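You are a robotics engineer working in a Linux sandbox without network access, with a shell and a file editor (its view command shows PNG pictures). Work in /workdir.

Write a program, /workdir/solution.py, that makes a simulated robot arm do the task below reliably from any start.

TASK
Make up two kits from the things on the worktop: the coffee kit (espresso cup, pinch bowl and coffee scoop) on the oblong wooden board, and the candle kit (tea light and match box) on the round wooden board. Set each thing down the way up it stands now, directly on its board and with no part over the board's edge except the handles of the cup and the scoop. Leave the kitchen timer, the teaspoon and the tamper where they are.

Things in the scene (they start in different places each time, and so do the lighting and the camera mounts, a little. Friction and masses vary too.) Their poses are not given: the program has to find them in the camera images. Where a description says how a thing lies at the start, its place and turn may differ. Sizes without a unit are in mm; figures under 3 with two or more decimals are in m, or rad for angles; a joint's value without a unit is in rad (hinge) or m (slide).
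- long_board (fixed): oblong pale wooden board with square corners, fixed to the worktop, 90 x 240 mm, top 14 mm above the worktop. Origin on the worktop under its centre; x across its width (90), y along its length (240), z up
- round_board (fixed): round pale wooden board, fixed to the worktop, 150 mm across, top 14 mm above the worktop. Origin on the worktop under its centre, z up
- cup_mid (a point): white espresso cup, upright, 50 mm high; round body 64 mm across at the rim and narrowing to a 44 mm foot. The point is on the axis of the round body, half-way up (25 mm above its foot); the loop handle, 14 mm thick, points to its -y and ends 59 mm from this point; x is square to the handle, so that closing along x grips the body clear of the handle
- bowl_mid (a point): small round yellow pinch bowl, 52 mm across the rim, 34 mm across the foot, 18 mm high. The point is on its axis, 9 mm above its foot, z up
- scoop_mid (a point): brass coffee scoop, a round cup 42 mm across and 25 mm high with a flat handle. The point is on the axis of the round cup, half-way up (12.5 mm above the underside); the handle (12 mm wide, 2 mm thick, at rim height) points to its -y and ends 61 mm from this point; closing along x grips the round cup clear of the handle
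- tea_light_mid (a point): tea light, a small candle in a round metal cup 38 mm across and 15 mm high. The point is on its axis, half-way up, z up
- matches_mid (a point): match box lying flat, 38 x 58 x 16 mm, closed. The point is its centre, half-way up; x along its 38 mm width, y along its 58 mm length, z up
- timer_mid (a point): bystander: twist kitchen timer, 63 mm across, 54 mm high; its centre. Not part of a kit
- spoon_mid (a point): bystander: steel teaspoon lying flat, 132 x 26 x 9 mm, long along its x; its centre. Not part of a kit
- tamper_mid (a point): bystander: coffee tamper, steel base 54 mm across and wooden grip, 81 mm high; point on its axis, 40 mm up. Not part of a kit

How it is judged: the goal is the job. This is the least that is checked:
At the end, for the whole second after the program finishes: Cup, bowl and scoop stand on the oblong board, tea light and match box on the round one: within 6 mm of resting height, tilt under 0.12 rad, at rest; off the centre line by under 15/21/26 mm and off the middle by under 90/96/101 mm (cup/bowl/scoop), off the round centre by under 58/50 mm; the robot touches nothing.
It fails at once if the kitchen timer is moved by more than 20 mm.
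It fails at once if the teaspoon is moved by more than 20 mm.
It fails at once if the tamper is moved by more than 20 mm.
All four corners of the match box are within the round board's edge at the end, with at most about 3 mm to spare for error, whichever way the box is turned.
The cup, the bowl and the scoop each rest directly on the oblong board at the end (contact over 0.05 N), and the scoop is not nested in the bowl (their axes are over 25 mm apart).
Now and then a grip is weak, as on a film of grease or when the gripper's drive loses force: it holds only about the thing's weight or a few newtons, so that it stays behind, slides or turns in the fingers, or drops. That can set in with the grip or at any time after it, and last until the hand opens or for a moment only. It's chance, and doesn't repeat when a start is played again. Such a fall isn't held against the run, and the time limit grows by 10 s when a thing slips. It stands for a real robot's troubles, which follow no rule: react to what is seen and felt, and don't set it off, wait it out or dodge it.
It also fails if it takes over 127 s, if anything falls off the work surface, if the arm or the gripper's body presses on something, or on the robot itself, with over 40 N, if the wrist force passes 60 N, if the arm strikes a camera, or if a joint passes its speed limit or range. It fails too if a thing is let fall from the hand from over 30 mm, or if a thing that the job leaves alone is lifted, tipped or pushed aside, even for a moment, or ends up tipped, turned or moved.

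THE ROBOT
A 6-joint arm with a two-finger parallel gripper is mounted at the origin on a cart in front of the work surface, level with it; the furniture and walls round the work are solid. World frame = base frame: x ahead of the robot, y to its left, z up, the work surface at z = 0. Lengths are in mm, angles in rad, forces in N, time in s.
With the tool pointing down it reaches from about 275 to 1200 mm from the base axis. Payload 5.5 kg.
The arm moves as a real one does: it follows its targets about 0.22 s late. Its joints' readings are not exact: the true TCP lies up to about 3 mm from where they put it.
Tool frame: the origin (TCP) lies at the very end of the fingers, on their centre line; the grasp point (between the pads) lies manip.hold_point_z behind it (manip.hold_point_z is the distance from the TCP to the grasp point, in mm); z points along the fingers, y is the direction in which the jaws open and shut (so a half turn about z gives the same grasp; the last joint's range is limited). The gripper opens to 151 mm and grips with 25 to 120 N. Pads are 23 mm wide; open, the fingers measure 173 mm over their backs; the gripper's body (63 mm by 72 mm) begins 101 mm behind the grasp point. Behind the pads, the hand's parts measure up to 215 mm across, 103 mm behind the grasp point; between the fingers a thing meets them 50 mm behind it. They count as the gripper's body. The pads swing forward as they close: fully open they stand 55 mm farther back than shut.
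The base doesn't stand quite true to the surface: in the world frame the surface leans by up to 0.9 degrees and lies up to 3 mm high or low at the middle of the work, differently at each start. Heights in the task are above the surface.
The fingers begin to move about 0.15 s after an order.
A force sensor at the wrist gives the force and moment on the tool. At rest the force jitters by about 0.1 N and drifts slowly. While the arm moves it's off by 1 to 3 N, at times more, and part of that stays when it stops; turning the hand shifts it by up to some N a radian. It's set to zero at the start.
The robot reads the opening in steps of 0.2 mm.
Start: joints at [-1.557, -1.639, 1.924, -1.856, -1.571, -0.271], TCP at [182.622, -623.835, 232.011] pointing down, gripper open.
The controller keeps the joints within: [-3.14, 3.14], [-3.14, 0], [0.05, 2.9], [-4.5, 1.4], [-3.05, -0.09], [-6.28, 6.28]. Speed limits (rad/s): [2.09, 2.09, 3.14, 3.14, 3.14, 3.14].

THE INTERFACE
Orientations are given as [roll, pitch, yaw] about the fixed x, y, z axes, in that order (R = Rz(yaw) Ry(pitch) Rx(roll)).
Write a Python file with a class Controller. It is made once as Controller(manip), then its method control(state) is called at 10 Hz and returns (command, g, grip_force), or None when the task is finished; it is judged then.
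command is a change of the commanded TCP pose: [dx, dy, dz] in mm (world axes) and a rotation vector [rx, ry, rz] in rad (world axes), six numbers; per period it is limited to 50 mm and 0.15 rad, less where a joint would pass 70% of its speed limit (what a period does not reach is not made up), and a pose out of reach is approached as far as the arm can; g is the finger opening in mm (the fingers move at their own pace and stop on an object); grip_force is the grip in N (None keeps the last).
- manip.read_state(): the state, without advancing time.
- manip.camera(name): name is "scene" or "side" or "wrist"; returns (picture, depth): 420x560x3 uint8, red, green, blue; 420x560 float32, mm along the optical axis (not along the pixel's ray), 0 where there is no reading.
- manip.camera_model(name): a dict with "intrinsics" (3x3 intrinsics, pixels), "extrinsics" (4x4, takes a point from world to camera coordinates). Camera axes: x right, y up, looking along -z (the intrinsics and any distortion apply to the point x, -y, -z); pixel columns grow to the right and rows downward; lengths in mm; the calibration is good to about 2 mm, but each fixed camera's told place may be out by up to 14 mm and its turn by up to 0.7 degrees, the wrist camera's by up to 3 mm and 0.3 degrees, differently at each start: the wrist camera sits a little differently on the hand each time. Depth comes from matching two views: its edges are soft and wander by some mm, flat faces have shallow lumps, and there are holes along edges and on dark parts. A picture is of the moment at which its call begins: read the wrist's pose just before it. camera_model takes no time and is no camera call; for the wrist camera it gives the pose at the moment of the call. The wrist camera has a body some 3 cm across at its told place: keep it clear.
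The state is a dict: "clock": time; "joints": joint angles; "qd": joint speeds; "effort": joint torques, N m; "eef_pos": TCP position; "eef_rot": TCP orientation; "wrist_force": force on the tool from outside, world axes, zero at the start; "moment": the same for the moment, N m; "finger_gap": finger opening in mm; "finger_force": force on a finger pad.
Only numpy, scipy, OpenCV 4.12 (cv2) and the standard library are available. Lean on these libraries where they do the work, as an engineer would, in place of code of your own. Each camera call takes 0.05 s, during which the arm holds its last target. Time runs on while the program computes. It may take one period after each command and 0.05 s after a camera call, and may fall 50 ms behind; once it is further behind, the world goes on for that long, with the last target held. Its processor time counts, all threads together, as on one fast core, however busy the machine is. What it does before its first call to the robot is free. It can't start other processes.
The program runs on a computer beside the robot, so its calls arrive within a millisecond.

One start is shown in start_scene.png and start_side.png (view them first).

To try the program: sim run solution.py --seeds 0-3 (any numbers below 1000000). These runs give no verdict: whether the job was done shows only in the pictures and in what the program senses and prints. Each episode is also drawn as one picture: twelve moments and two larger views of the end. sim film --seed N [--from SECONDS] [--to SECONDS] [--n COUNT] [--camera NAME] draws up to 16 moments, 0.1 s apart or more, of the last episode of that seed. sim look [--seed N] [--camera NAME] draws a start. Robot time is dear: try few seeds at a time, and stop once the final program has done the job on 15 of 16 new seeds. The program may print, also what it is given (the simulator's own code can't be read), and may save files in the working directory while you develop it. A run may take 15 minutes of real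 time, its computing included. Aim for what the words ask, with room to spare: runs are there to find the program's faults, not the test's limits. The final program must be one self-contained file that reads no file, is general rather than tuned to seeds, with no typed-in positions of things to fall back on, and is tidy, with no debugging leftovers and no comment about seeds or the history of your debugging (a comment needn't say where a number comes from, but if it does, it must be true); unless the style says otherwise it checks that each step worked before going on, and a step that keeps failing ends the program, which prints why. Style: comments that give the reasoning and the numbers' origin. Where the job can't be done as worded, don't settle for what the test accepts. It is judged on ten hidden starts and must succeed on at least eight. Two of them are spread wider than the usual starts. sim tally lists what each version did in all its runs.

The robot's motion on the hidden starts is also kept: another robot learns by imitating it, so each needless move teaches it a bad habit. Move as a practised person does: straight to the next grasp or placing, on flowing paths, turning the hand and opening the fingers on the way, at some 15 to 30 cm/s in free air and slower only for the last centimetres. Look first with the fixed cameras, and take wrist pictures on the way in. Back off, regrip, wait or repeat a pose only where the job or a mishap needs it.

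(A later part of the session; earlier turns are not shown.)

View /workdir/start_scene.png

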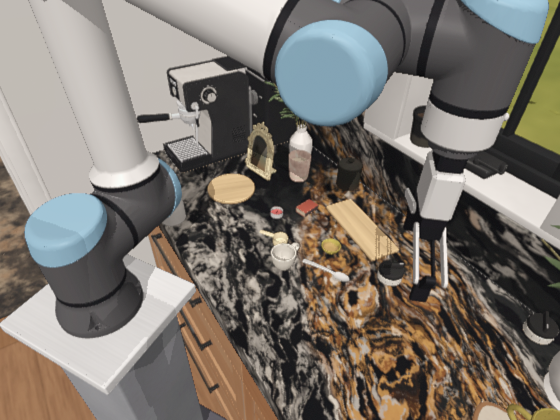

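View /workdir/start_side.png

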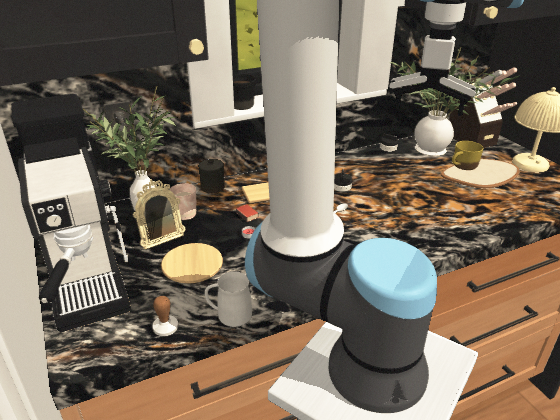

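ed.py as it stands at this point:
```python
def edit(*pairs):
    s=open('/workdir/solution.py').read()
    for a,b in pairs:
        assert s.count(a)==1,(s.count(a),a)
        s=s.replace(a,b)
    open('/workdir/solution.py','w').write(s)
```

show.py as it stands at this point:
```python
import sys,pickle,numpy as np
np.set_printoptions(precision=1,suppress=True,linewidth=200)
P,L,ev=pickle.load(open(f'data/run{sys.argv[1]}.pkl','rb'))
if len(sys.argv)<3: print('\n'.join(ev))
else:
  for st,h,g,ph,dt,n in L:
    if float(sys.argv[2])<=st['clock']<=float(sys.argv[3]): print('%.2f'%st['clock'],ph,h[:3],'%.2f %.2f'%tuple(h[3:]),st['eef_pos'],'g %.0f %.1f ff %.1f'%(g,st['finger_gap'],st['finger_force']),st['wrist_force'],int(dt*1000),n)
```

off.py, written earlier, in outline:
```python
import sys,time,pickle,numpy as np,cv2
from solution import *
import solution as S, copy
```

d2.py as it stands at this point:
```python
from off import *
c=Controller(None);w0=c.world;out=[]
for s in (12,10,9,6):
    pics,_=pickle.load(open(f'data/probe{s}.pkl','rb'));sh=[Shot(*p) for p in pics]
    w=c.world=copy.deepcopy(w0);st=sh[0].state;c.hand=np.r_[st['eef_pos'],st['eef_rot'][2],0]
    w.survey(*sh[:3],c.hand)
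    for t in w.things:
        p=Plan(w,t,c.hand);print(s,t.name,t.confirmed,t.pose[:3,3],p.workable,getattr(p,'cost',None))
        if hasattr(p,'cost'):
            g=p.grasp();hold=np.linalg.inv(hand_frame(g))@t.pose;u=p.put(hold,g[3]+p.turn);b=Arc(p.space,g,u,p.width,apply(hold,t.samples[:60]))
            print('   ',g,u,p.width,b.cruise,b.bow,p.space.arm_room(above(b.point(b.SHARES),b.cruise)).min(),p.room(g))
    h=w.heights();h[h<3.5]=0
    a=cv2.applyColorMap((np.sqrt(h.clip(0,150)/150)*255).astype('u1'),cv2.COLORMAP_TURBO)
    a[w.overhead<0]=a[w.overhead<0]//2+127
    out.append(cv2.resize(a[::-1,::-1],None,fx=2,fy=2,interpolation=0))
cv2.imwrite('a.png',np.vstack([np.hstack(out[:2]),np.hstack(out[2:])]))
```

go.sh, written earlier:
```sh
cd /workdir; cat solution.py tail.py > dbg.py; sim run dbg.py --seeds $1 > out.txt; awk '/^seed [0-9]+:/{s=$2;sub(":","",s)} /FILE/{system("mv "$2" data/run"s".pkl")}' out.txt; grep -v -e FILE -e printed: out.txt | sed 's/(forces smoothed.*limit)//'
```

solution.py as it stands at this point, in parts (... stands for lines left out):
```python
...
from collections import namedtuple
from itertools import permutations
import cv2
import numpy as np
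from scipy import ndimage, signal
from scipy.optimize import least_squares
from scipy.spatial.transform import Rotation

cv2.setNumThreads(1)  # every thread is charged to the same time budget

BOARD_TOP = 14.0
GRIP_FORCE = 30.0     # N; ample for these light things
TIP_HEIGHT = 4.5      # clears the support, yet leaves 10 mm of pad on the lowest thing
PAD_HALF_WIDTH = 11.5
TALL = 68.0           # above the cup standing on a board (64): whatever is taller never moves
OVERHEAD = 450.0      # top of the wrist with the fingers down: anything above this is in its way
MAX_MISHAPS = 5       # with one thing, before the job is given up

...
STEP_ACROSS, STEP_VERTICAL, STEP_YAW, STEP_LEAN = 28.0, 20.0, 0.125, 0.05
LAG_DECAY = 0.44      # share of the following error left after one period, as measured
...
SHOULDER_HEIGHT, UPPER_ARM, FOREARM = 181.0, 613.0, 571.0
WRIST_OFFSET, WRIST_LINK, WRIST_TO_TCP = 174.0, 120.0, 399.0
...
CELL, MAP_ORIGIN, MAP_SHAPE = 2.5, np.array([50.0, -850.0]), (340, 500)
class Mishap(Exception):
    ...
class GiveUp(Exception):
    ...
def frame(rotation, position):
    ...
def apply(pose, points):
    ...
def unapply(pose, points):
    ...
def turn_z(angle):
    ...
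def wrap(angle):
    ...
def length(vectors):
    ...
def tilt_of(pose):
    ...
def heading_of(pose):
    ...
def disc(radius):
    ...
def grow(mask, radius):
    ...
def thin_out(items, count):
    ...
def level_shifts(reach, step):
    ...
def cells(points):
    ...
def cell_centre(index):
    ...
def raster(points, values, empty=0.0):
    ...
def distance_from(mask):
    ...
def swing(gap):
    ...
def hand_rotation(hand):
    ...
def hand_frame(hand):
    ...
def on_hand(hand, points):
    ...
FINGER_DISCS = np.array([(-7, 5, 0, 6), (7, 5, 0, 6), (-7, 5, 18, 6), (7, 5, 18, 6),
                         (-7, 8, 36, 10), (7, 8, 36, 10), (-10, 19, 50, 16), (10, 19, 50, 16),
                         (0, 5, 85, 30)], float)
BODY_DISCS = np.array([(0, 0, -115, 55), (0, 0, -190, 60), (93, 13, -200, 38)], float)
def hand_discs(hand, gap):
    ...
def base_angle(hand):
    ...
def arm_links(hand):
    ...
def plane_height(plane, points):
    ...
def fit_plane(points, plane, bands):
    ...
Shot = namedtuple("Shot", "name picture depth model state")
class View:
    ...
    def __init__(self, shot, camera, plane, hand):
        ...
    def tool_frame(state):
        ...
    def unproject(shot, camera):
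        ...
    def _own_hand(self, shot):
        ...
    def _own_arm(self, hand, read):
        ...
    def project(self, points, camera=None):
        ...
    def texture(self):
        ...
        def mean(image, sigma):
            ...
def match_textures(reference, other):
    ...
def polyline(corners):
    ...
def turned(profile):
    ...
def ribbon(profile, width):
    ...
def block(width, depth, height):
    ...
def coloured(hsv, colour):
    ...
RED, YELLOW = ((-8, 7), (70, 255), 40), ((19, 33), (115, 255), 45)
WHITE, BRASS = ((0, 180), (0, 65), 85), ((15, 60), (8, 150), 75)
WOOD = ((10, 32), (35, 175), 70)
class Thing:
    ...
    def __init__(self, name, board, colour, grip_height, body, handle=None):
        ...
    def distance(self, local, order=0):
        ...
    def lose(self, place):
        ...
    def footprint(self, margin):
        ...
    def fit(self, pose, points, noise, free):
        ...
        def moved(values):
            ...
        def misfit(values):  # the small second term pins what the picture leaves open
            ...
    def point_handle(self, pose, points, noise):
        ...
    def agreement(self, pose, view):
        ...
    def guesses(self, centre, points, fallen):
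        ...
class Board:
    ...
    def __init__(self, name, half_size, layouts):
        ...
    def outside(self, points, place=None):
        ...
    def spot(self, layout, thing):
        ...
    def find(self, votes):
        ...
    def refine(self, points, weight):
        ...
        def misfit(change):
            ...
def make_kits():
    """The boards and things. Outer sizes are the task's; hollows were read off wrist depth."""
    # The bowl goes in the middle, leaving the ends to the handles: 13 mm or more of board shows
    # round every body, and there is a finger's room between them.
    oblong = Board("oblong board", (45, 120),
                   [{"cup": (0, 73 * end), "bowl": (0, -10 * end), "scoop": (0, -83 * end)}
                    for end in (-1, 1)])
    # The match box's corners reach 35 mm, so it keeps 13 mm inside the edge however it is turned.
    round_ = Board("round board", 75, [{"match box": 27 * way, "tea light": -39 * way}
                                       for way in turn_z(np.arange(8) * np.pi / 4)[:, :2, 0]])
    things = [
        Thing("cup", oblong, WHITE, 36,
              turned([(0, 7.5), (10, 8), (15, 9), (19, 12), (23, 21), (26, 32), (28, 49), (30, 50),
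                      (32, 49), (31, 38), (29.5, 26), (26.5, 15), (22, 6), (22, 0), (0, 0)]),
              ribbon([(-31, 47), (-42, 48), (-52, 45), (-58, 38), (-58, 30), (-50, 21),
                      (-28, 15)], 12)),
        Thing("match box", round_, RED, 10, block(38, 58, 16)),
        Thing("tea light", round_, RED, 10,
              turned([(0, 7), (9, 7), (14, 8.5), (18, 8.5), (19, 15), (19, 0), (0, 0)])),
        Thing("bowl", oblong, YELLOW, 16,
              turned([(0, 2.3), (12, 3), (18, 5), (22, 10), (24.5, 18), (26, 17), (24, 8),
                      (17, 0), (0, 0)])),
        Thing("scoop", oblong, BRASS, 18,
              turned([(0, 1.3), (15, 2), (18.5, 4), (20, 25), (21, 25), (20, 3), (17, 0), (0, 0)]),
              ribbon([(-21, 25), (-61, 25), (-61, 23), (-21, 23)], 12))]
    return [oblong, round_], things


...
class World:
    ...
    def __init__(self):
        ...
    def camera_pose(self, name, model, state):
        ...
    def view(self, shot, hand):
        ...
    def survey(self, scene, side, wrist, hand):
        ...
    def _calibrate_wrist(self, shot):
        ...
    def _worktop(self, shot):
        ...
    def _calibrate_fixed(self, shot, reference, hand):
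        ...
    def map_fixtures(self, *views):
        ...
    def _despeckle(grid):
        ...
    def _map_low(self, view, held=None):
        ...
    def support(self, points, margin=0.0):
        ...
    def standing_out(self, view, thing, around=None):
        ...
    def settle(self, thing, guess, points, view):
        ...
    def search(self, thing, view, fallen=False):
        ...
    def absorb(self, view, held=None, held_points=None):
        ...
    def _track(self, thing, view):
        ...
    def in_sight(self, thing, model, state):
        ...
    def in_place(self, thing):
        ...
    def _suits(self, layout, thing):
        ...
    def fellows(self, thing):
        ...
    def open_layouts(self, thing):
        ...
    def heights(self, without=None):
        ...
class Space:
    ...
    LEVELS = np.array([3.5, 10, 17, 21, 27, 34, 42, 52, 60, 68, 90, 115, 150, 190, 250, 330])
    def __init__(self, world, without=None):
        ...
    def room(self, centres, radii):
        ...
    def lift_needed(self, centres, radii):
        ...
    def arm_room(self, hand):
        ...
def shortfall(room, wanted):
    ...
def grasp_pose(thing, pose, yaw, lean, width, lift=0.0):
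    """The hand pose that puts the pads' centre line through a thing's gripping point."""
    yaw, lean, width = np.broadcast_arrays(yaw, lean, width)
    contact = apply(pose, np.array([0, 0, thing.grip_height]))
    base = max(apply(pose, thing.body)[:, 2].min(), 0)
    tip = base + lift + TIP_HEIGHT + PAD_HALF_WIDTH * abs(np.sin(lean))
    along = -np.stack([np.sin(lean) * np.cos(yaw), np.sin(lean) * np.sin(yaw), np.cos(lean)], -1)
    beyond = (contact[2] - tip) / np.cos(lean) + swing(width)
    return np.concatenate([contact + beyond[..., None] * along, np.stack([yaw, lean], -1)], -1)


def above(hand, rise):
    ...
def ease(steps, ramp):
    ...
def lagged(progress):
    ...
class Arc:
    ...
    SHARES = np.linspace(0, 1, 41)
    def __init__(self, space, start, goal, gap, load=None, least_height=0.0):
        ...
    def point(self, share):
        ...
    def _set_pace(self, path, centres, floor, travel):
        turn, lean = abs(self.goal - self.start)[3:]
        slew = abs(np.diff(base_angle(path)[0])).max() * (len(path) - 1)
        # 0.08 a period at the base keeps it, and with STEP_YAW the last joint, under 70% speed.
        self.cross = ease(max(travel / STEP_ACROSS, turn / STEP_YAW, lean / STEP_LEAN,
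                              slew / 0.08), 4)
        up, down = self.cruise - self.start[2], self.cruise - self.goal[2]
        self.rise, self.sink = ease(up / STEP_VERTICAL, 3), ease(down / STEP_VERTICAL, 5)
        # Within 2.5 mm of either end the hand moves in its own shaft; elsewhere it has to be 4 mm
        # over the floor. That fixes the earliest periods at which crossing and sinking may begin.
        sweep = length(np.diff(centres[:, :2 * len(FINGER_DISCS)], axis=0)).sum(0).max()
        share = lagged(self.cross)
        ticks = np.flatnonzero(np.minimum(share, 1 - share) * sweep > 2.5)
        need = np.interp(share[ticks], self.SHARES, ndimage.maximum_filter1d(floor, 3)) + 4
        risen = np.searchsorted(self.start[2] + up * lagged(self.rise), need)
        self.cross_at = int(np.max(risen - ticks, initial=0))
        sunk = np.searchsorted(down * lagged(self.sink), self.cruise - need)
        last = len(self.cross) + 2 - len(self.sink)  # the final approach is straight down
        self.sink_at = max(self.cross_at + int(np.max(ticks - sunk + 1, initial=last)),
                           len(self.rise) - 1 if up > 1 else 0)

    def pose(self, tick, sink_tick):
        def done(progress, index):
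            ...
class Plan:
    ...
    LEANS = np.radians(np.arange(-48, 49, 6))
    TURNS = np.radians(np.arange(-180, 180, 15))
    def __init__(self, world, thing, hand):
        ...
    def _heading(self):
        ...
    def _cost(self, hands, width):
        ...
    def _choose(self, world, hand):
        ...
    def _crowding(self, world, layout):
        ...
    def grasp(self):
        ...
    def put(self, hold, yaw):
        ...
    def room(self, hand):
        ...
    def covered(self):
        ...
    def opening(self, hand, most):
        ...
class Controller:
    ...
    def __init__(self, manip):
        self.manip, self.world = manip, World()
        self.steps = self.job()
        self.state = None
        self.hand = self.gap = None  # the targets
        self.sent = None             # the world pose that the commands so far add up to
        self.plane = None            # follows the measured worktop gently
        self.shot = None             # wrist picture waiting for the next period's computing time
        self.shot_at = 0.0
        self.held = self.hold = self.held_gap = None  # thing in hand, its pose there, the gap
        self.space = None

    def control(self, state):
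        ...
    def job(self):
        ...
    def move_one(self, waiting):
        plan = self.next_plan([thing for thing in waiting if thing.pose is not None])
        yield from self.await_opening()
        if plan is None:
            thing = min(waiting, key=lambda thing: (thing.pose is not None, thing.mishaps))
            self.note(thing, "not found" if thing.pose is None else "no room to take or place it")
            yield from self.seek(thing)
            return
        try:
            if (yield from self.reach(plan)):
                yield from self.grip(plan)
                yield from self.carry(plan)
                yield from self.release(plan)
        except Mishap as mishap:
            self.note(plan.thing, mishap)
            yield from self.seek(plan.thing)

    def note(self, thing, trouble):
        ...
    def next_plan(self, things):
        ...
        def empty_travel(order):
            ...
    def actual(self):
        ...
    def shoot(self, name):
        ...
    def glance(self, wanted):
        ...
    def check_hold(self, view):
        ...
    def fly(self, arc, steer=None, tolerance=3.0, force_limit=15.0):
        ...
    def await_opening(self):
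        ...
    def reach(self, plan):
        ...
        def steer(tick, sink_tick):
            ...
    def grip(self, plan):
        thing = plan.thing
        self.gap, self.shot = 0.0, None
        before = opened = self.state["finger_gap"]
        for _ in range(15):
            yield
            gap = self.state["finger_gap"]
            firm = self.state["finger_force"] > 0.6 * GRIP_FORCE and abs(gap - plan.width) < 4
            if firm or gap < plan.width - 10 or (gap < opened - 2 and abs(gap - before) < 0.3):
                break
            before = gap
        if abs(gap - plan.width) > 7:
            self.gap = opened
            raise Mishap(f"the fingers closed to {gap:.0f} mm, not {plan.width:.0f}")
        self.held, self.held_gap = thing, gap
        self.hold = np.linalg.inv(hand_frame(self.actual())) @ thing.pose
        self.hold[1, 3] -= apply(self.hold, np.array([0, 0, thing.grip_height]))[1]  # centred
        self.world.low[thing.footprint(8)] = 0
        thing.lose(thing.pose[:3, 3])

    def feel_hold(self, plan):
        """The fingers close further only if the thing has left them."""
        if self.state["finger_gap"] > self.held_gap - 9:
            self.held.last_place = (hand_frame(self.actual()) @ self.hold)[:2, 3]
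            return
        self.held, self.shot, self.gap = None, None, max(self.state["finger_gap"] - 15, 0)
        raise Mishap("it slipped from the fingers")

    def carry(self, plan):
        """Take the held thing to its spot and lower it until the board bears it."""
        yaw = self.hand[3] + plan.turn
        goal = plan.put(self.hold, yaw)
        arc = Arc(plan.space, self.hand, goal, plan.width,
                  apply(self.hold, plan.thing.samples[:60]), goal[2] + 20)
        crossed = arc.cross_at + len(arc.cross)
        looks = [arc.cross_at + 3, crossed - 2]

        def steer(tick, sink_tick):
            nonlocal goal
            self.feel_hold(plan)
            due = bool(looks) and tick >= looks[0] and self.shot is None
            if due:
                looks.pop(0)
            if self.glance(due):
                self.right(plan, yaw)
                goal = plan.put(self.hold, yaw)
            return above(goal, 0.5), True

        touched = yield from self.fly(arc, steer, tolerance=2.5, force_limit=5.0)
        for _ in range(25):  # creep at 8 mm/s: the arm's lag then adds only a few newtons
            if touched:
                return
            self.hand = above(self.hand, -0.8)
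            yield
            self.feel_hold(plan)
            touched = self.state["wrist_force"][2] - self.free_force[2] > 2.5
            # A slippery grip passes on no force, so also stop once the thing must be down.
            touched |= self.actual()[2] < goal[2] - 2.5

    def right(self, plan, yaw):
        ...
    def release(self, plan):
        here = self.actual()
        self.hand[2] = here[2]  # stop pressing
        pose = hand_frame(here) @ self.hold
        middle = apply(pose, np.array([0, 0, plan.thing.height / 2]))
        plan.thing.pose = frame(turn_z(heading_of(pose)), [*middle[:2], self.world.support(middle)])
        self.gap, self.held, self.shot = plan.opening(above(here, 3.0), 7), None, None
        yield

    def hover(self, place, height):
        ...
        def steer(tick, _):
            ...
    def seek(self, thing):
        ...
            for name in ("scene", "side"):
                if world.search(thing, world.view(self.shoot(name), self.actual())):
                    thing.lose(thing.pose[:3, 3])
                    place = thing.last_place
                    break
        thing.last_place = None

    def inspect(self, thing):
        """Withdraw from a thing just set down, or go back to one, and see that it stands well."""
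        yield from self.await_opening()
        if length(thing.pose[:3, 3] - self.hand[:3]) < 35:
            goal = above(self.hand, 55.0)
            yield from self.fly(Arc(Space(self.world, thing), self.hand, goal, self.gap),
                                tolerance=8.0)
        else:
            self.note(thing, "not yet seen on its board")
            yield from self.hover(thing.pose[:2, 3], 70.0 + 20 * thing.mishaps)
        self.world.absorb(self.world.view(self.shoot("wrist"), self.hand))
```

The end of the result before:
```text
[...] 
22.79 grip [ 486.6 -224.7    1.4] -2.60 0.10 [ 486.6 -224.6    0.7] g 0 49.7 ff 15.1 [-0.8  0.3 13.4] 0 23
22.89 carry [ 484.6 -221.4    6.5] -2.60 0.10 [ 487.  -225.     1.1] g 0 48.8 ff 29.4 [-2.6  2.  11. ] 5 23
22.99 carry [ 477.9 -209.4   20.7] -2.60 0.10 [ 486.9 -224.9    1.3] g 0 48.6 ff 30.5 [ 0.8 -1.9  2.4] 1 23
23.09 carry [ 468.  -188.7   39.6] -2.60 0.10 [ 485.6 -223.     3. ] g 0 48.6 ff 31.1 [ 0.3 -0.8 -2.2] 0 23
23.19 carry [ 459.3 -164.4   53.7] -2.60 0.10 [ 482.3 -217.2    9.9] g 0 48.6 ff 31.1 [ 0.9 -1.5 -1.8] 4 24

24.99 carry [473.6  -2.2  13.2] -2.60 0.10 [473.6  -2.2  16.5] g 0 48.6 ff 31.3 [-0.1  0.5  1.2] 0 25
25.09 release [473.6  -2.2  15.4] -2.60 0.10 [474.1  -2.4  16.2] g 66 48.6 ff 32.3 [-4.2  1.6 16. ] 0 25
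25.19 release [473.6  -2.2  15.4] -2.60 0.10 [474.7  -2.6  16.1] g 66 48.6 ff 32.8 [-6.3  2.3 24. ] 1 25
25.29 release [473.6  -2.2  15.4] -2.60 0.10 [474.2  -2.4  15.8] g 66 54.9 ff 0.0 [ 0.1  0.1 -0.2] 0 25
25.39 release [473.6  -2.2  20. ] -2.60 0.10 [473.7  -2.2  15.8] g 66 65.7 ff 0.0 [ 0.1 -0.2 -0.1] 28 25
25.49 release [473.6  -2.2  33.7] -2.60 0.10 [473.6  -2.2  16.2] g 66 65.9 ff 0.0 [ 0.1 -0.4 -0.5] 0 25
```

```bash
cd /workdir; python3 - <<'E'
from ed import edit
s=open('solution.py').read()
def between(a,b): return s[s.index(a):s.index(b)]
edit(('GRIP_FORCE = 30.0     # N; ample for these light things','GRIP_FORCE = 25.0     # N; the least there is, and ample for these light things'),
('''    tip = base + lift + TIP_HEIGHT + PAD_HALF_WIDTH * abs(np.sin(lean))
''','''    tip = base + lift + TIP_HEIGHT + PAD_HALF_WIDTH * abs(np.sin(lean))
    # A rim has to lie on the flat of the pads: gripped below it, the cup is squeezed upwards.
    tip = np.maximum(tip, contact[2] - 22 * np.cos(lean))
'''),
('oblong, WHITE, 36','oblong, WHITE, 47'),
('np.max(risen - ticks, initial=0)','np.max(risen - ticks, initial=int(up > 1))'),
('''        self.gap, self.shot = 0.0, None
        before = opened = self.state["finger_gap"]
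''','''        before = opened = self.state["finger_gap"]
        self.gap, self.shot = plan.width + 1, None  # brake at the thing, so as not to strike it
        yield
        yield
        self.gap = 0.0
        yield
'''),
(between('    def feel_hold','    def carry'),'''    def feel_hold(self):
        """The fingers close much further only if the thing has left them or twisted round."""
        if self.state["finger_gap"] < self.held_gap - 9:
            raise Mishap("it slipped in the fingers")
        self.held.last_place = (hand_frame(self.actual()) @ self.hold)[:2, 3]

'''),
(between('        looks = [arc.cross_at + 3, crossed - 2]','    def right'),'''        looks, gap_seen = [arc.cross_at + 3, crossed - 1], None

        def steer(tick, _):
            nonlocal goal, gap_seen
            self.feel_hold()
            stirred = gap_seen is not None and abs(self.state["finger_gap"] - gap_seen) > 0.7
            due = self.shot is None and (stirred or any(tick >= look for look in looks))
            if due:
                looks[:], gap_seen = [k for k in looks if k > tick], self.state["finger_gap"]
            if self.glance(due):
                self.right(plan, yaw)
                goal = plan.put(self.hold, yaw)
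            return above(goal, 1.2), True

        touched = yield from self.fly(arc, steer, tolerance=2.0, force_limit=4.0)
        if not touched:
            # The board's height is known to about 1 mm and a slippery grip passes on no force,
            # so do not go on pressing for a touch. Contact is stiff, some 40 N per mm: creep.
            yield from self.lower(0.4, goal[2] - 0.3, self.feel_hold)
        elif length((self.actual() - goal)[:3]) > 15:
            raise Mishap("it met something on the way")

    def lower(self, step, floor, watch=None):
        """Go down by a step each period until the load is borne or the floor height reached."""
        while (self.state["wrist_force"][2] - self.free_force[2] < 2.0
               and self.actual()[2] > floor and self.hand[2] > floor - 5):
            self.hand = above(self.hand, -step)
            yield
            if watch:
                watch()

    def set_aside(self):
        """After a mishap, put whatever the fingers still hold down on free worktop."""
        before = np.inf
        while before - self.state["finger_gap"] > 0.5 and self.state["finger_gap"] > 4:
            before = self.state["finger_gap"]
            yield
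        if self.state["finger_gap"] > 4:
            yield from self.go_near(self.hand[:2], max(self.hand[2], 60.0), berth=55)
            self.held.last_place = self.hand[:2].copy()
            yield from self.lower(0.9, TIP_HEIGHT + PAD_HALF_WIDTH * abs(self.hand[4]))
            self.hand[2] = self.actual()[2] + 2
        self.gap, self.held, self.shot = 2 * self.held.radius + 12, None, None

'''),
('self.hand[2] = here[2]  # stop pressing','self.hand[2] = here[2] + 1.0  # takes back what the lagging arm would still press'),
(between('    def hover','    def inspect'),'''    def go_near(self, spot, height, berth=0.0):
        """Go as near to a spot as is safe, optionally over that much clear worktop."""
        space, (yaw, lean) = Space(self.world), self.hand[3:]
        goals = np.array([[*(spot + shift[:2]), height, yaw, tilt]
                          for shift in level_shifts(200, 20) for tilt in (np.clip(lean, -0.3, 0.3), 0)])
        goals = goals[(space.arm_room(goals) > 20) & (space.room(*hand_discs(goals, 85)) > 12)
                      & (space.layers[0][cells(goals)] >= berth)]
        for goal in goals[np.argsort(length(goals[:, :2] - spot), kind="stable")][:60:3]:
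            arc = Arc(space, self.hand, goal, 85)
            if arc.safe:
                break
        else:
            raise GiveUp("there is no clear way on")
        if self.hand[2] < 40:  # what lies between the fingers is not known: go straight up first
            arc.cross_at, arc.sink_at = arc.cross_at + 2, arc.sink_at + 2
        if (yield from self.fly(arc, tolerance=12.0)):
            yield from self.withdraw()

    def withdraw(self):
        """Rise straight up, clear of anything between the fingers."""
        start = self.hand
        for share in np.r_[ease(55 / STEP_VERTICAL, 3), 1, 1, 1]:
            self.hand = above(start, 55 * share)
            yield

    def hover(self, place, height):
        """Go where the wrist camera has a clear view of a place, just ahead of the fingers."""
        yield from self.go_near(place - 45 * turn_z(self.hand[3])[:2, 0], height)

    def look(self):
        view, self.shot = self.world.view(self.shoot("wrist"), self.hand), None
        self.world.absorb(view)
        return view

    def seek(self, thing):
        """Find a thing anew: from here, from above where it was, or where a fixed camera says."""
        world = self.world
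        if thing.pose is not None:
            thing.lose(thing.pose[:3, 3])
        between = np.mean([board.place[:2] for board in world.boards], axis=0)
        place = between if thing.last_place is None else thing.last_place
        yield from self.await_opening()
        for height in (None, 80.0, 130.0, 200.0):
            if height:
                yield from self.hover(place, height)
            view = self.look()
            if thing.pose is not None or world.search(thing, view, fallen=bool(height)):
                if tilt_of(thing.pose) > 0.5:  # leaning far may take the wrist where it hid the room
                    world.map_fixtures(world.view(self.shoot("scene"), self.actual()))
                return
            for name in ("scene", "side") if height else ():
                if world.search(thing, world.view(self.shoot(name), self.actual())):
                    thing.lose(thing.pose[:3, 3])
                    place = thing.last_place
                    break
        thing.last_place = None

'''),
('''            goal = above(self.hand, 55.0)
            yield from self.fly(Arc(Space(self.world, thing), self.hand, goal, self.gap),
                                tolerance=8.0)
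''','''            yield from self.withdraw()
'''),
('''        self.world.absorb(self.world.view(self.shoot("wrist"), self.hand))
''','''        self.look()
'''),
('''            self.note(plan.thing, mishap)
''','''            if self.held is not None:
                yield from self.set_aside()
            self.note(plan.thing, mishap)
'''),
('        self.space = None\n','        self.free_force = None       # what the wrist sensor reads while nothing is touched\n'))
E
bash go.sh 0-5
```

```text
seed 0: ran (31.82 s, 0.62 s of it while the program computed)
  peaks : {'wrist_N': 9.95, 'joint_speed': 0.44}
    2.0 s, match box: a closer look calls for another grasp
    Both kits are made up and checked after 30.4 s.
    margins cup 12/0.00, match box 19/0.00, tea light 19/0.00, bowl 16/0.00, scoop 16/0.00 | pics 28 slow ticks 6
seed 1: ran (29.76 s, 0.46 s of it while the program computed)
  peaks : {'wrist_N': 8.76, 'joint_speed': 0.36}
    2.2 s, bowl: a closer look calls for another grasp
    Both kits are made up and checked after 28.3 s.
    margins cup 10/0.00, match box 19/0.00, tea light 17/0.00, bowl 16/0.00, scoop 16/0.00 | pics 30 slow ticks 6
seed 2: ran (29.06 s, 0.41 s of it while the program computed)
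  peaks : {'wrist_N': 10.46, 'joint_speed': 0.42}
    2.4 s, match box: a closer look calls for another grasp
    Both kits are made up and checked after 27.7 s.
    margins cup 9/0.00, match box 20/0.00, tea light 16/0.00, bowl 19/0.00, scoop 18/0.00 | pics 27 slow ticks 3
seed 3: ran (29.44 s, 0.49 s of it while the program computed)
  peaks : {'wrist_N': 10.41, 'joint_speed': 0.33}
    Both kits are made up and checked after 28.0 s.
    margins cup 13/0.00, match box 22/0.00, tea light 19/0.00, bowl 19/0.00, scoop 16/0.00 | pics 27 slow ticks 3
seed 4: ran (28.2 s, 0.45 s of it while the program computed)
  peaks : {'wrist_N': 9.9, 'joint_speed': 0.27}
    Both kits are made up and checked after 26.9 s.
    margins cup 13/0.00, match box 17/0.00, tea light 18/0.00, bowl 17/0.00, scoop 16/0.00 | pics 27 slow ticks 3
seed 5: ran (27.73 s, 0.68 s of it while the program computed)
  peaks : {'wrist_N': 9.98, 'joint_speed': 0.41}
    Both kits are made up and checked after 26.4 s.
    margins cup 11/0.00, match box 20/0.00, tea light 20/0.00, bowl 19/0.00, scoop 16/0.00 | pics 27 slow ticks 6
seed 0 drawn, picture: /workdir/pics/film_33_0.png
seed 1 drawn, picture: /workdir/pics/film_33_1.png
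seed 2 drawn, picture: /workdir/pics/film_33_2.png
seed 3 drawn, picture: /workdir/pics/film_33_3.png
seed 4 drawn, picture: /workdir/pics/film_33_4.png
seed 5 drawn, picture: /workdir/pics/film_33_5.png
6 run
```

```bash
cd /workdir; python3 show.py 0; python3 show.py 1 | head -3;  python3 show.py 2 | grep -A5 -e cup -e match; cat > ends.py <<'E'
import sys,pickle,numpy as np,cv2
out=[]
for s in sys.argv[1:]:
    import glob,os
    f=max(glob.glob(f'pics/film_*_{s}.png'),key=os.path.getmtime);a=cv2.imread(f)[675:]
    a=np.hstack([cv2.resize(a[:,:600],(400,300)),cv2.resize(a[170:370,640:1020],(570,300))]);cv2.putText(a,s,(410,25),0,.8,(0,255,0),2);out.append(a)
if len(out)%2:out.append(out[0]*0)
cv2.imwrite('a.png',np.vstack([np.hstack(out[i:i+2]) for i in range(0,len(out),2)]))
E
python3 ends.py 0 1 2 3 4 5
cat > d2.py <<'E'
from off import *
import cProfile,pstats
c=Controller(None);w0=c.world;out=[];pr=cProfile.Profile()
for s in (0,1,2):
    P,L,ev=pickle.load(open(f'data/run{s}.pkl','rb'));sh=[Shot(*p[:5]) for p in P]
    w=c.world=copy.deepcopy(w0);st=sh[0].state;c.hand=np.r_[st['eef_pos'],st['eef_rot'][2],0]
    w.survey(*sh[:3],c.hand);p=c.next_plan(w.things);g=p.grasp();row=[]
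    for x in sh[3:6]:
        pr.enable();v=w.view(x,c.hand);w.absorb(v);p.space=Space(w,p.thing);pr.disable()
        print(s,x.state['clock'],[t.pose is None for t in w.things]);
        if p.thing.pose is not None: print(p.grasp()-g,p.room(p.grasp()))
        h=w.heights(p.thing);a=cv2.applyColorMap((np.sqrt(h.clip(0,150)/150)*255).astype('u1'),cv2.COLORMAP_TURBO);row.append(a[::-1,::-1])
    out.append(np.hstack(row))
cv2.imwrite('b.png',np.vstack(out));pstats.Stats(pr).sort_stats('cumtime').print_stats(22)
E
OMP_NUM_THREADS=1 python3 d2.py
```

View /workdir/a.png

View /workdir/b.png

```text
0.0 PLAN match box [ 339.16 -413.31   -0.94   -1.56    0.  ] turn 0.00 endlean 0.00 cost 2.2 room 51.0
2.05 PLAN match box [ 332.73 -413.81    2.21   -3.13    0.  ] turn 0.00 endlean 0.00 cost 2.6 room 26.0
4.67   gripped 37.8 [ 332.02 -415.72    2.66   -3.1     0.  ] [ 0.15 -0.    2.66]
5.22   hold [ 0.16 -1.25 -0.  ] tilt 0.00 [0.68 0.95] gap 37.8
6.87   hold [-0.3  -1.15  0.  ] tilt 0.00 [0.66 0.96] gap 37.8
8.07   release [526.8  -14.01  16.49  -3.1    0.  ] foot 13.8 F [-1.74  0.26  7.39]
8.37 PLAN cup [429.6  -87.86  18.4   -2.33   0.  ] turn 0.00 endlean 0.00 cost 1.6 room 54.9
10.37   gripped 60.9 [430.63 -87.72  18.66  -2.33   0.  ] [ 0.03 -0.   18.66]
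10.92   hold [ 1.27 -2.04 -0.  ] tilt 0.00 [0.87 0.75] gap 60.3
12.17   hold [-3.61  5.09  3.85] tilt 0.08 [0.86 0.97] gap 60.3
13.27   release [ 489.08 -433.72   37.87   -2.33    0.  ] foot 15.4 F [-0.13  0.3   0.28]
13.57 PLAN tea light [ 292.59 -306.82    2.21   -2.31    0.  ] turn 0.00 endlean 0.00 cost 1.4 room 100.5
15.92   gripped 35.7 [ 292.33 -306.17    2.48   -2.31   -0.  ] [-0.15 -0.    2.48]
16.47   hold [ 0.86 -1.35 -0.  ] tilt 0.00 [0.63 0.96] gap 35.5
18.02   hold [-0.01 -0.09  0.  ] tilt 0.00 [0.62 0.96] gap 35.5
19.22   release [526.07  52.24  16.14  -2.31  -0.  ] foot 13.7 F [ 0.1  -0.1   0.24]
19.52 PLAN bowl [ 397.52 -213.76    0.25   -2.32    0.  ] turn 0.00 endlean 0.00 cost 0.8 room 97.0
22.12   gripped 49.0 [ 395.51 -213.76    0.54   -2.32   -0.  ] [-0.03 -0.    0.54]
22.67   hold [ 0.25 -1.3  -0.  ] tilt 0.00 [0.69 0.84] gap 48.8
23.52   hold [-0.23  0.15  0.  ] tilt 0.00 [0.63 0.88] gap 48.8
24.52   release [ 550.52 -376.01   14.58   -2.32   -0.  ] foot 14.0 F [-1.61  0.19  2.28]
24.82 PLAN scoop [ 549.8  -220.56    6.63   -0.8    -0.42] turn 0.26 endlean -0.42 cost 3.9 room 9.5
27.62   gripped 39.4 [ 552.1  -218.79    6.97   -0.81   -0.42] [-7.71 -0.    4.19]
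28.17   hold [ 0.43 -1.46  0.19] tilt 0.00 [0.69 0.85] gap 39.4
28.62   hold [-0.13  0.01 -0.06] tilt 0.00 [0.64 0.86] gap 39.4
29.32   release [ 609.34 -329.27   22.24   -0.54   -0.42] foot 15.3 F [-0.89  1.09  2.25]
0.0 PLAN bowl [ 376.03 -361.47    0.28   -1.23    0.  ] turn 0.00 endlean 0.00 cost 1.2 room 32.4
2.17 PLAN bowl [ 371.03 -361.64    0.25   -2.27    0.  ] turn 0.00 endlean 0.00 cost 1.7 room 17.5
4.22   gripped 49.0 [ 370.31 -362.03    0.58   -2.27   -0.  ] [-0.1  -0.    0.58]
0.0 PLAN match box [ 348.84 -291.37    2.21   -1.61    0.  ] turn 0.00 endlean 0.00 cost 1.5 room 51.9
2.36 PLAN match box [ 343.61 -291.02   -0.94   -0.12    0.  ] turn 0.00 endlean 0.00 cost 2.3 room 17.0
4.76   gripped 56.6 [ 343.04 -291.69   -0.61   -0.13   -0.  ] [-0.19 -0.   -0.61]
5.31   hold [ 0.26  0.91 -0.  ] tilt 0.00 [0.7  0.98] gap 56.4
6.36   hold [-0.   -0.02 -0.  ] tilt 0.00 [0.68 0.97] gap 56.4
7.46   release [470.54 -39.78  13.27  -0.13  -0.  ] foot 13.9 F [-1.69  0.14  7.9 ]
7.76 PLAN scoop [ 420.51 -166.17    1.7    -1.03    0.  ] turn 0.00 endlean 0.00 cost 1.5 room 39.4
--
12.96 PLAN cup [ 426.14 -380.49   18.51    0.05   -0.1 ] turn 0.00 endlean -0.10 cost 1.6 room 26.0
15.16   gripped 60.7 [ 425.47 -378.     18.75    0.08   -0.1 ] [-5.04 -0.   18.33]
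15.71   hold [-0.5  -0.51 -0.05] tilt 0.00 [0.88 0.96] gap 60.5
16.36   hold [-0.06 -0.16 -0.01] tilt 0.00 [0.87 0.95] gap 60.5
17.36   release [ 605.18 -324.29   32.81    0.08   -0.1 ] foot 14.1 F [-1.39  0.7   4.44]
17.66 PLAN bowl [ 519.99 -204.36    2.67    0.08   -0.21] turn 0.00 endlean -0.21 cost 1.2 room 56.5
0 1.15 [False, False, False, False, False]
[0. 0. 0. 0. 0.] 50.968994140625
0 1.8 [False, False, False, False, False]
[-6.43 -0.5   0.    0.    0.  ] -3.5
0 2.05 [False, False, False, False, False]
[-6.71 -0.13  0.    0.01  0.  ] 49.49224853515625
1 0.825 [False, False, False, False, False]
[0. 0. 0. 0. 0.] 32.445743560791016
1 1.475 [False, False, False, False, False]
[0. 0. 0. 0. 0.] 32.445743560791016
1 2.025 [False, False, False, False, False]
[-5.   -0.17  0.    0.    0.  ] -6.0
2 1.5583 [False, False, False, False, False]
[0. 0. 0. 0. 0.] 50.414737701416016
2 2.2083 [False, False, False, False, False]
[-5.22  0.35  0.   -0.08  0.  ] -6.0
2 3.3583 [False, False, False, False, False]
[-5.8   0.59  0.   -0.1   0.  ] 52.94573974609375
         184021 function calls (183805 primitive calls) in 0.800 seconds

   Ordered by: cumulative time
   List reduced from 294 to 22 due to restriction <22>

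   ncalls  tottime  percall  cumtime  percall filename:lineno(function)
        9    0.033    0.004    0.457    0.051 /workdir/solution.py:729(absorb)
        9    0.011    0.001    0.281    0.031 /workdir/solution.py:818(__init__)
       45    0.000    0.000    0.261    0.006 /workdir/solution.py:745(_track)
       12    0.000    0.000    0.213    0.018 /workdir/solution.py:684(settle)
       21    0.003    0.000    0.205    0.010 /workdir/solution.py:394(fit)
      144    0.006    0.000    0.152    0.001 /workdir/solution.py:121(distance_from)
      144    0.135    0.001    0.135    0.001 {distanceTransform}
       18    0.003    0.000    0.109    0.006 /workdir/solution.py:497(refine)
        9    0.009    0.001    0.103    0.011 /workdir/solution.py:794(heights)
      728    0.004    0.000    0.095    0.000 /workdir/solution.py:413(misfit)
```

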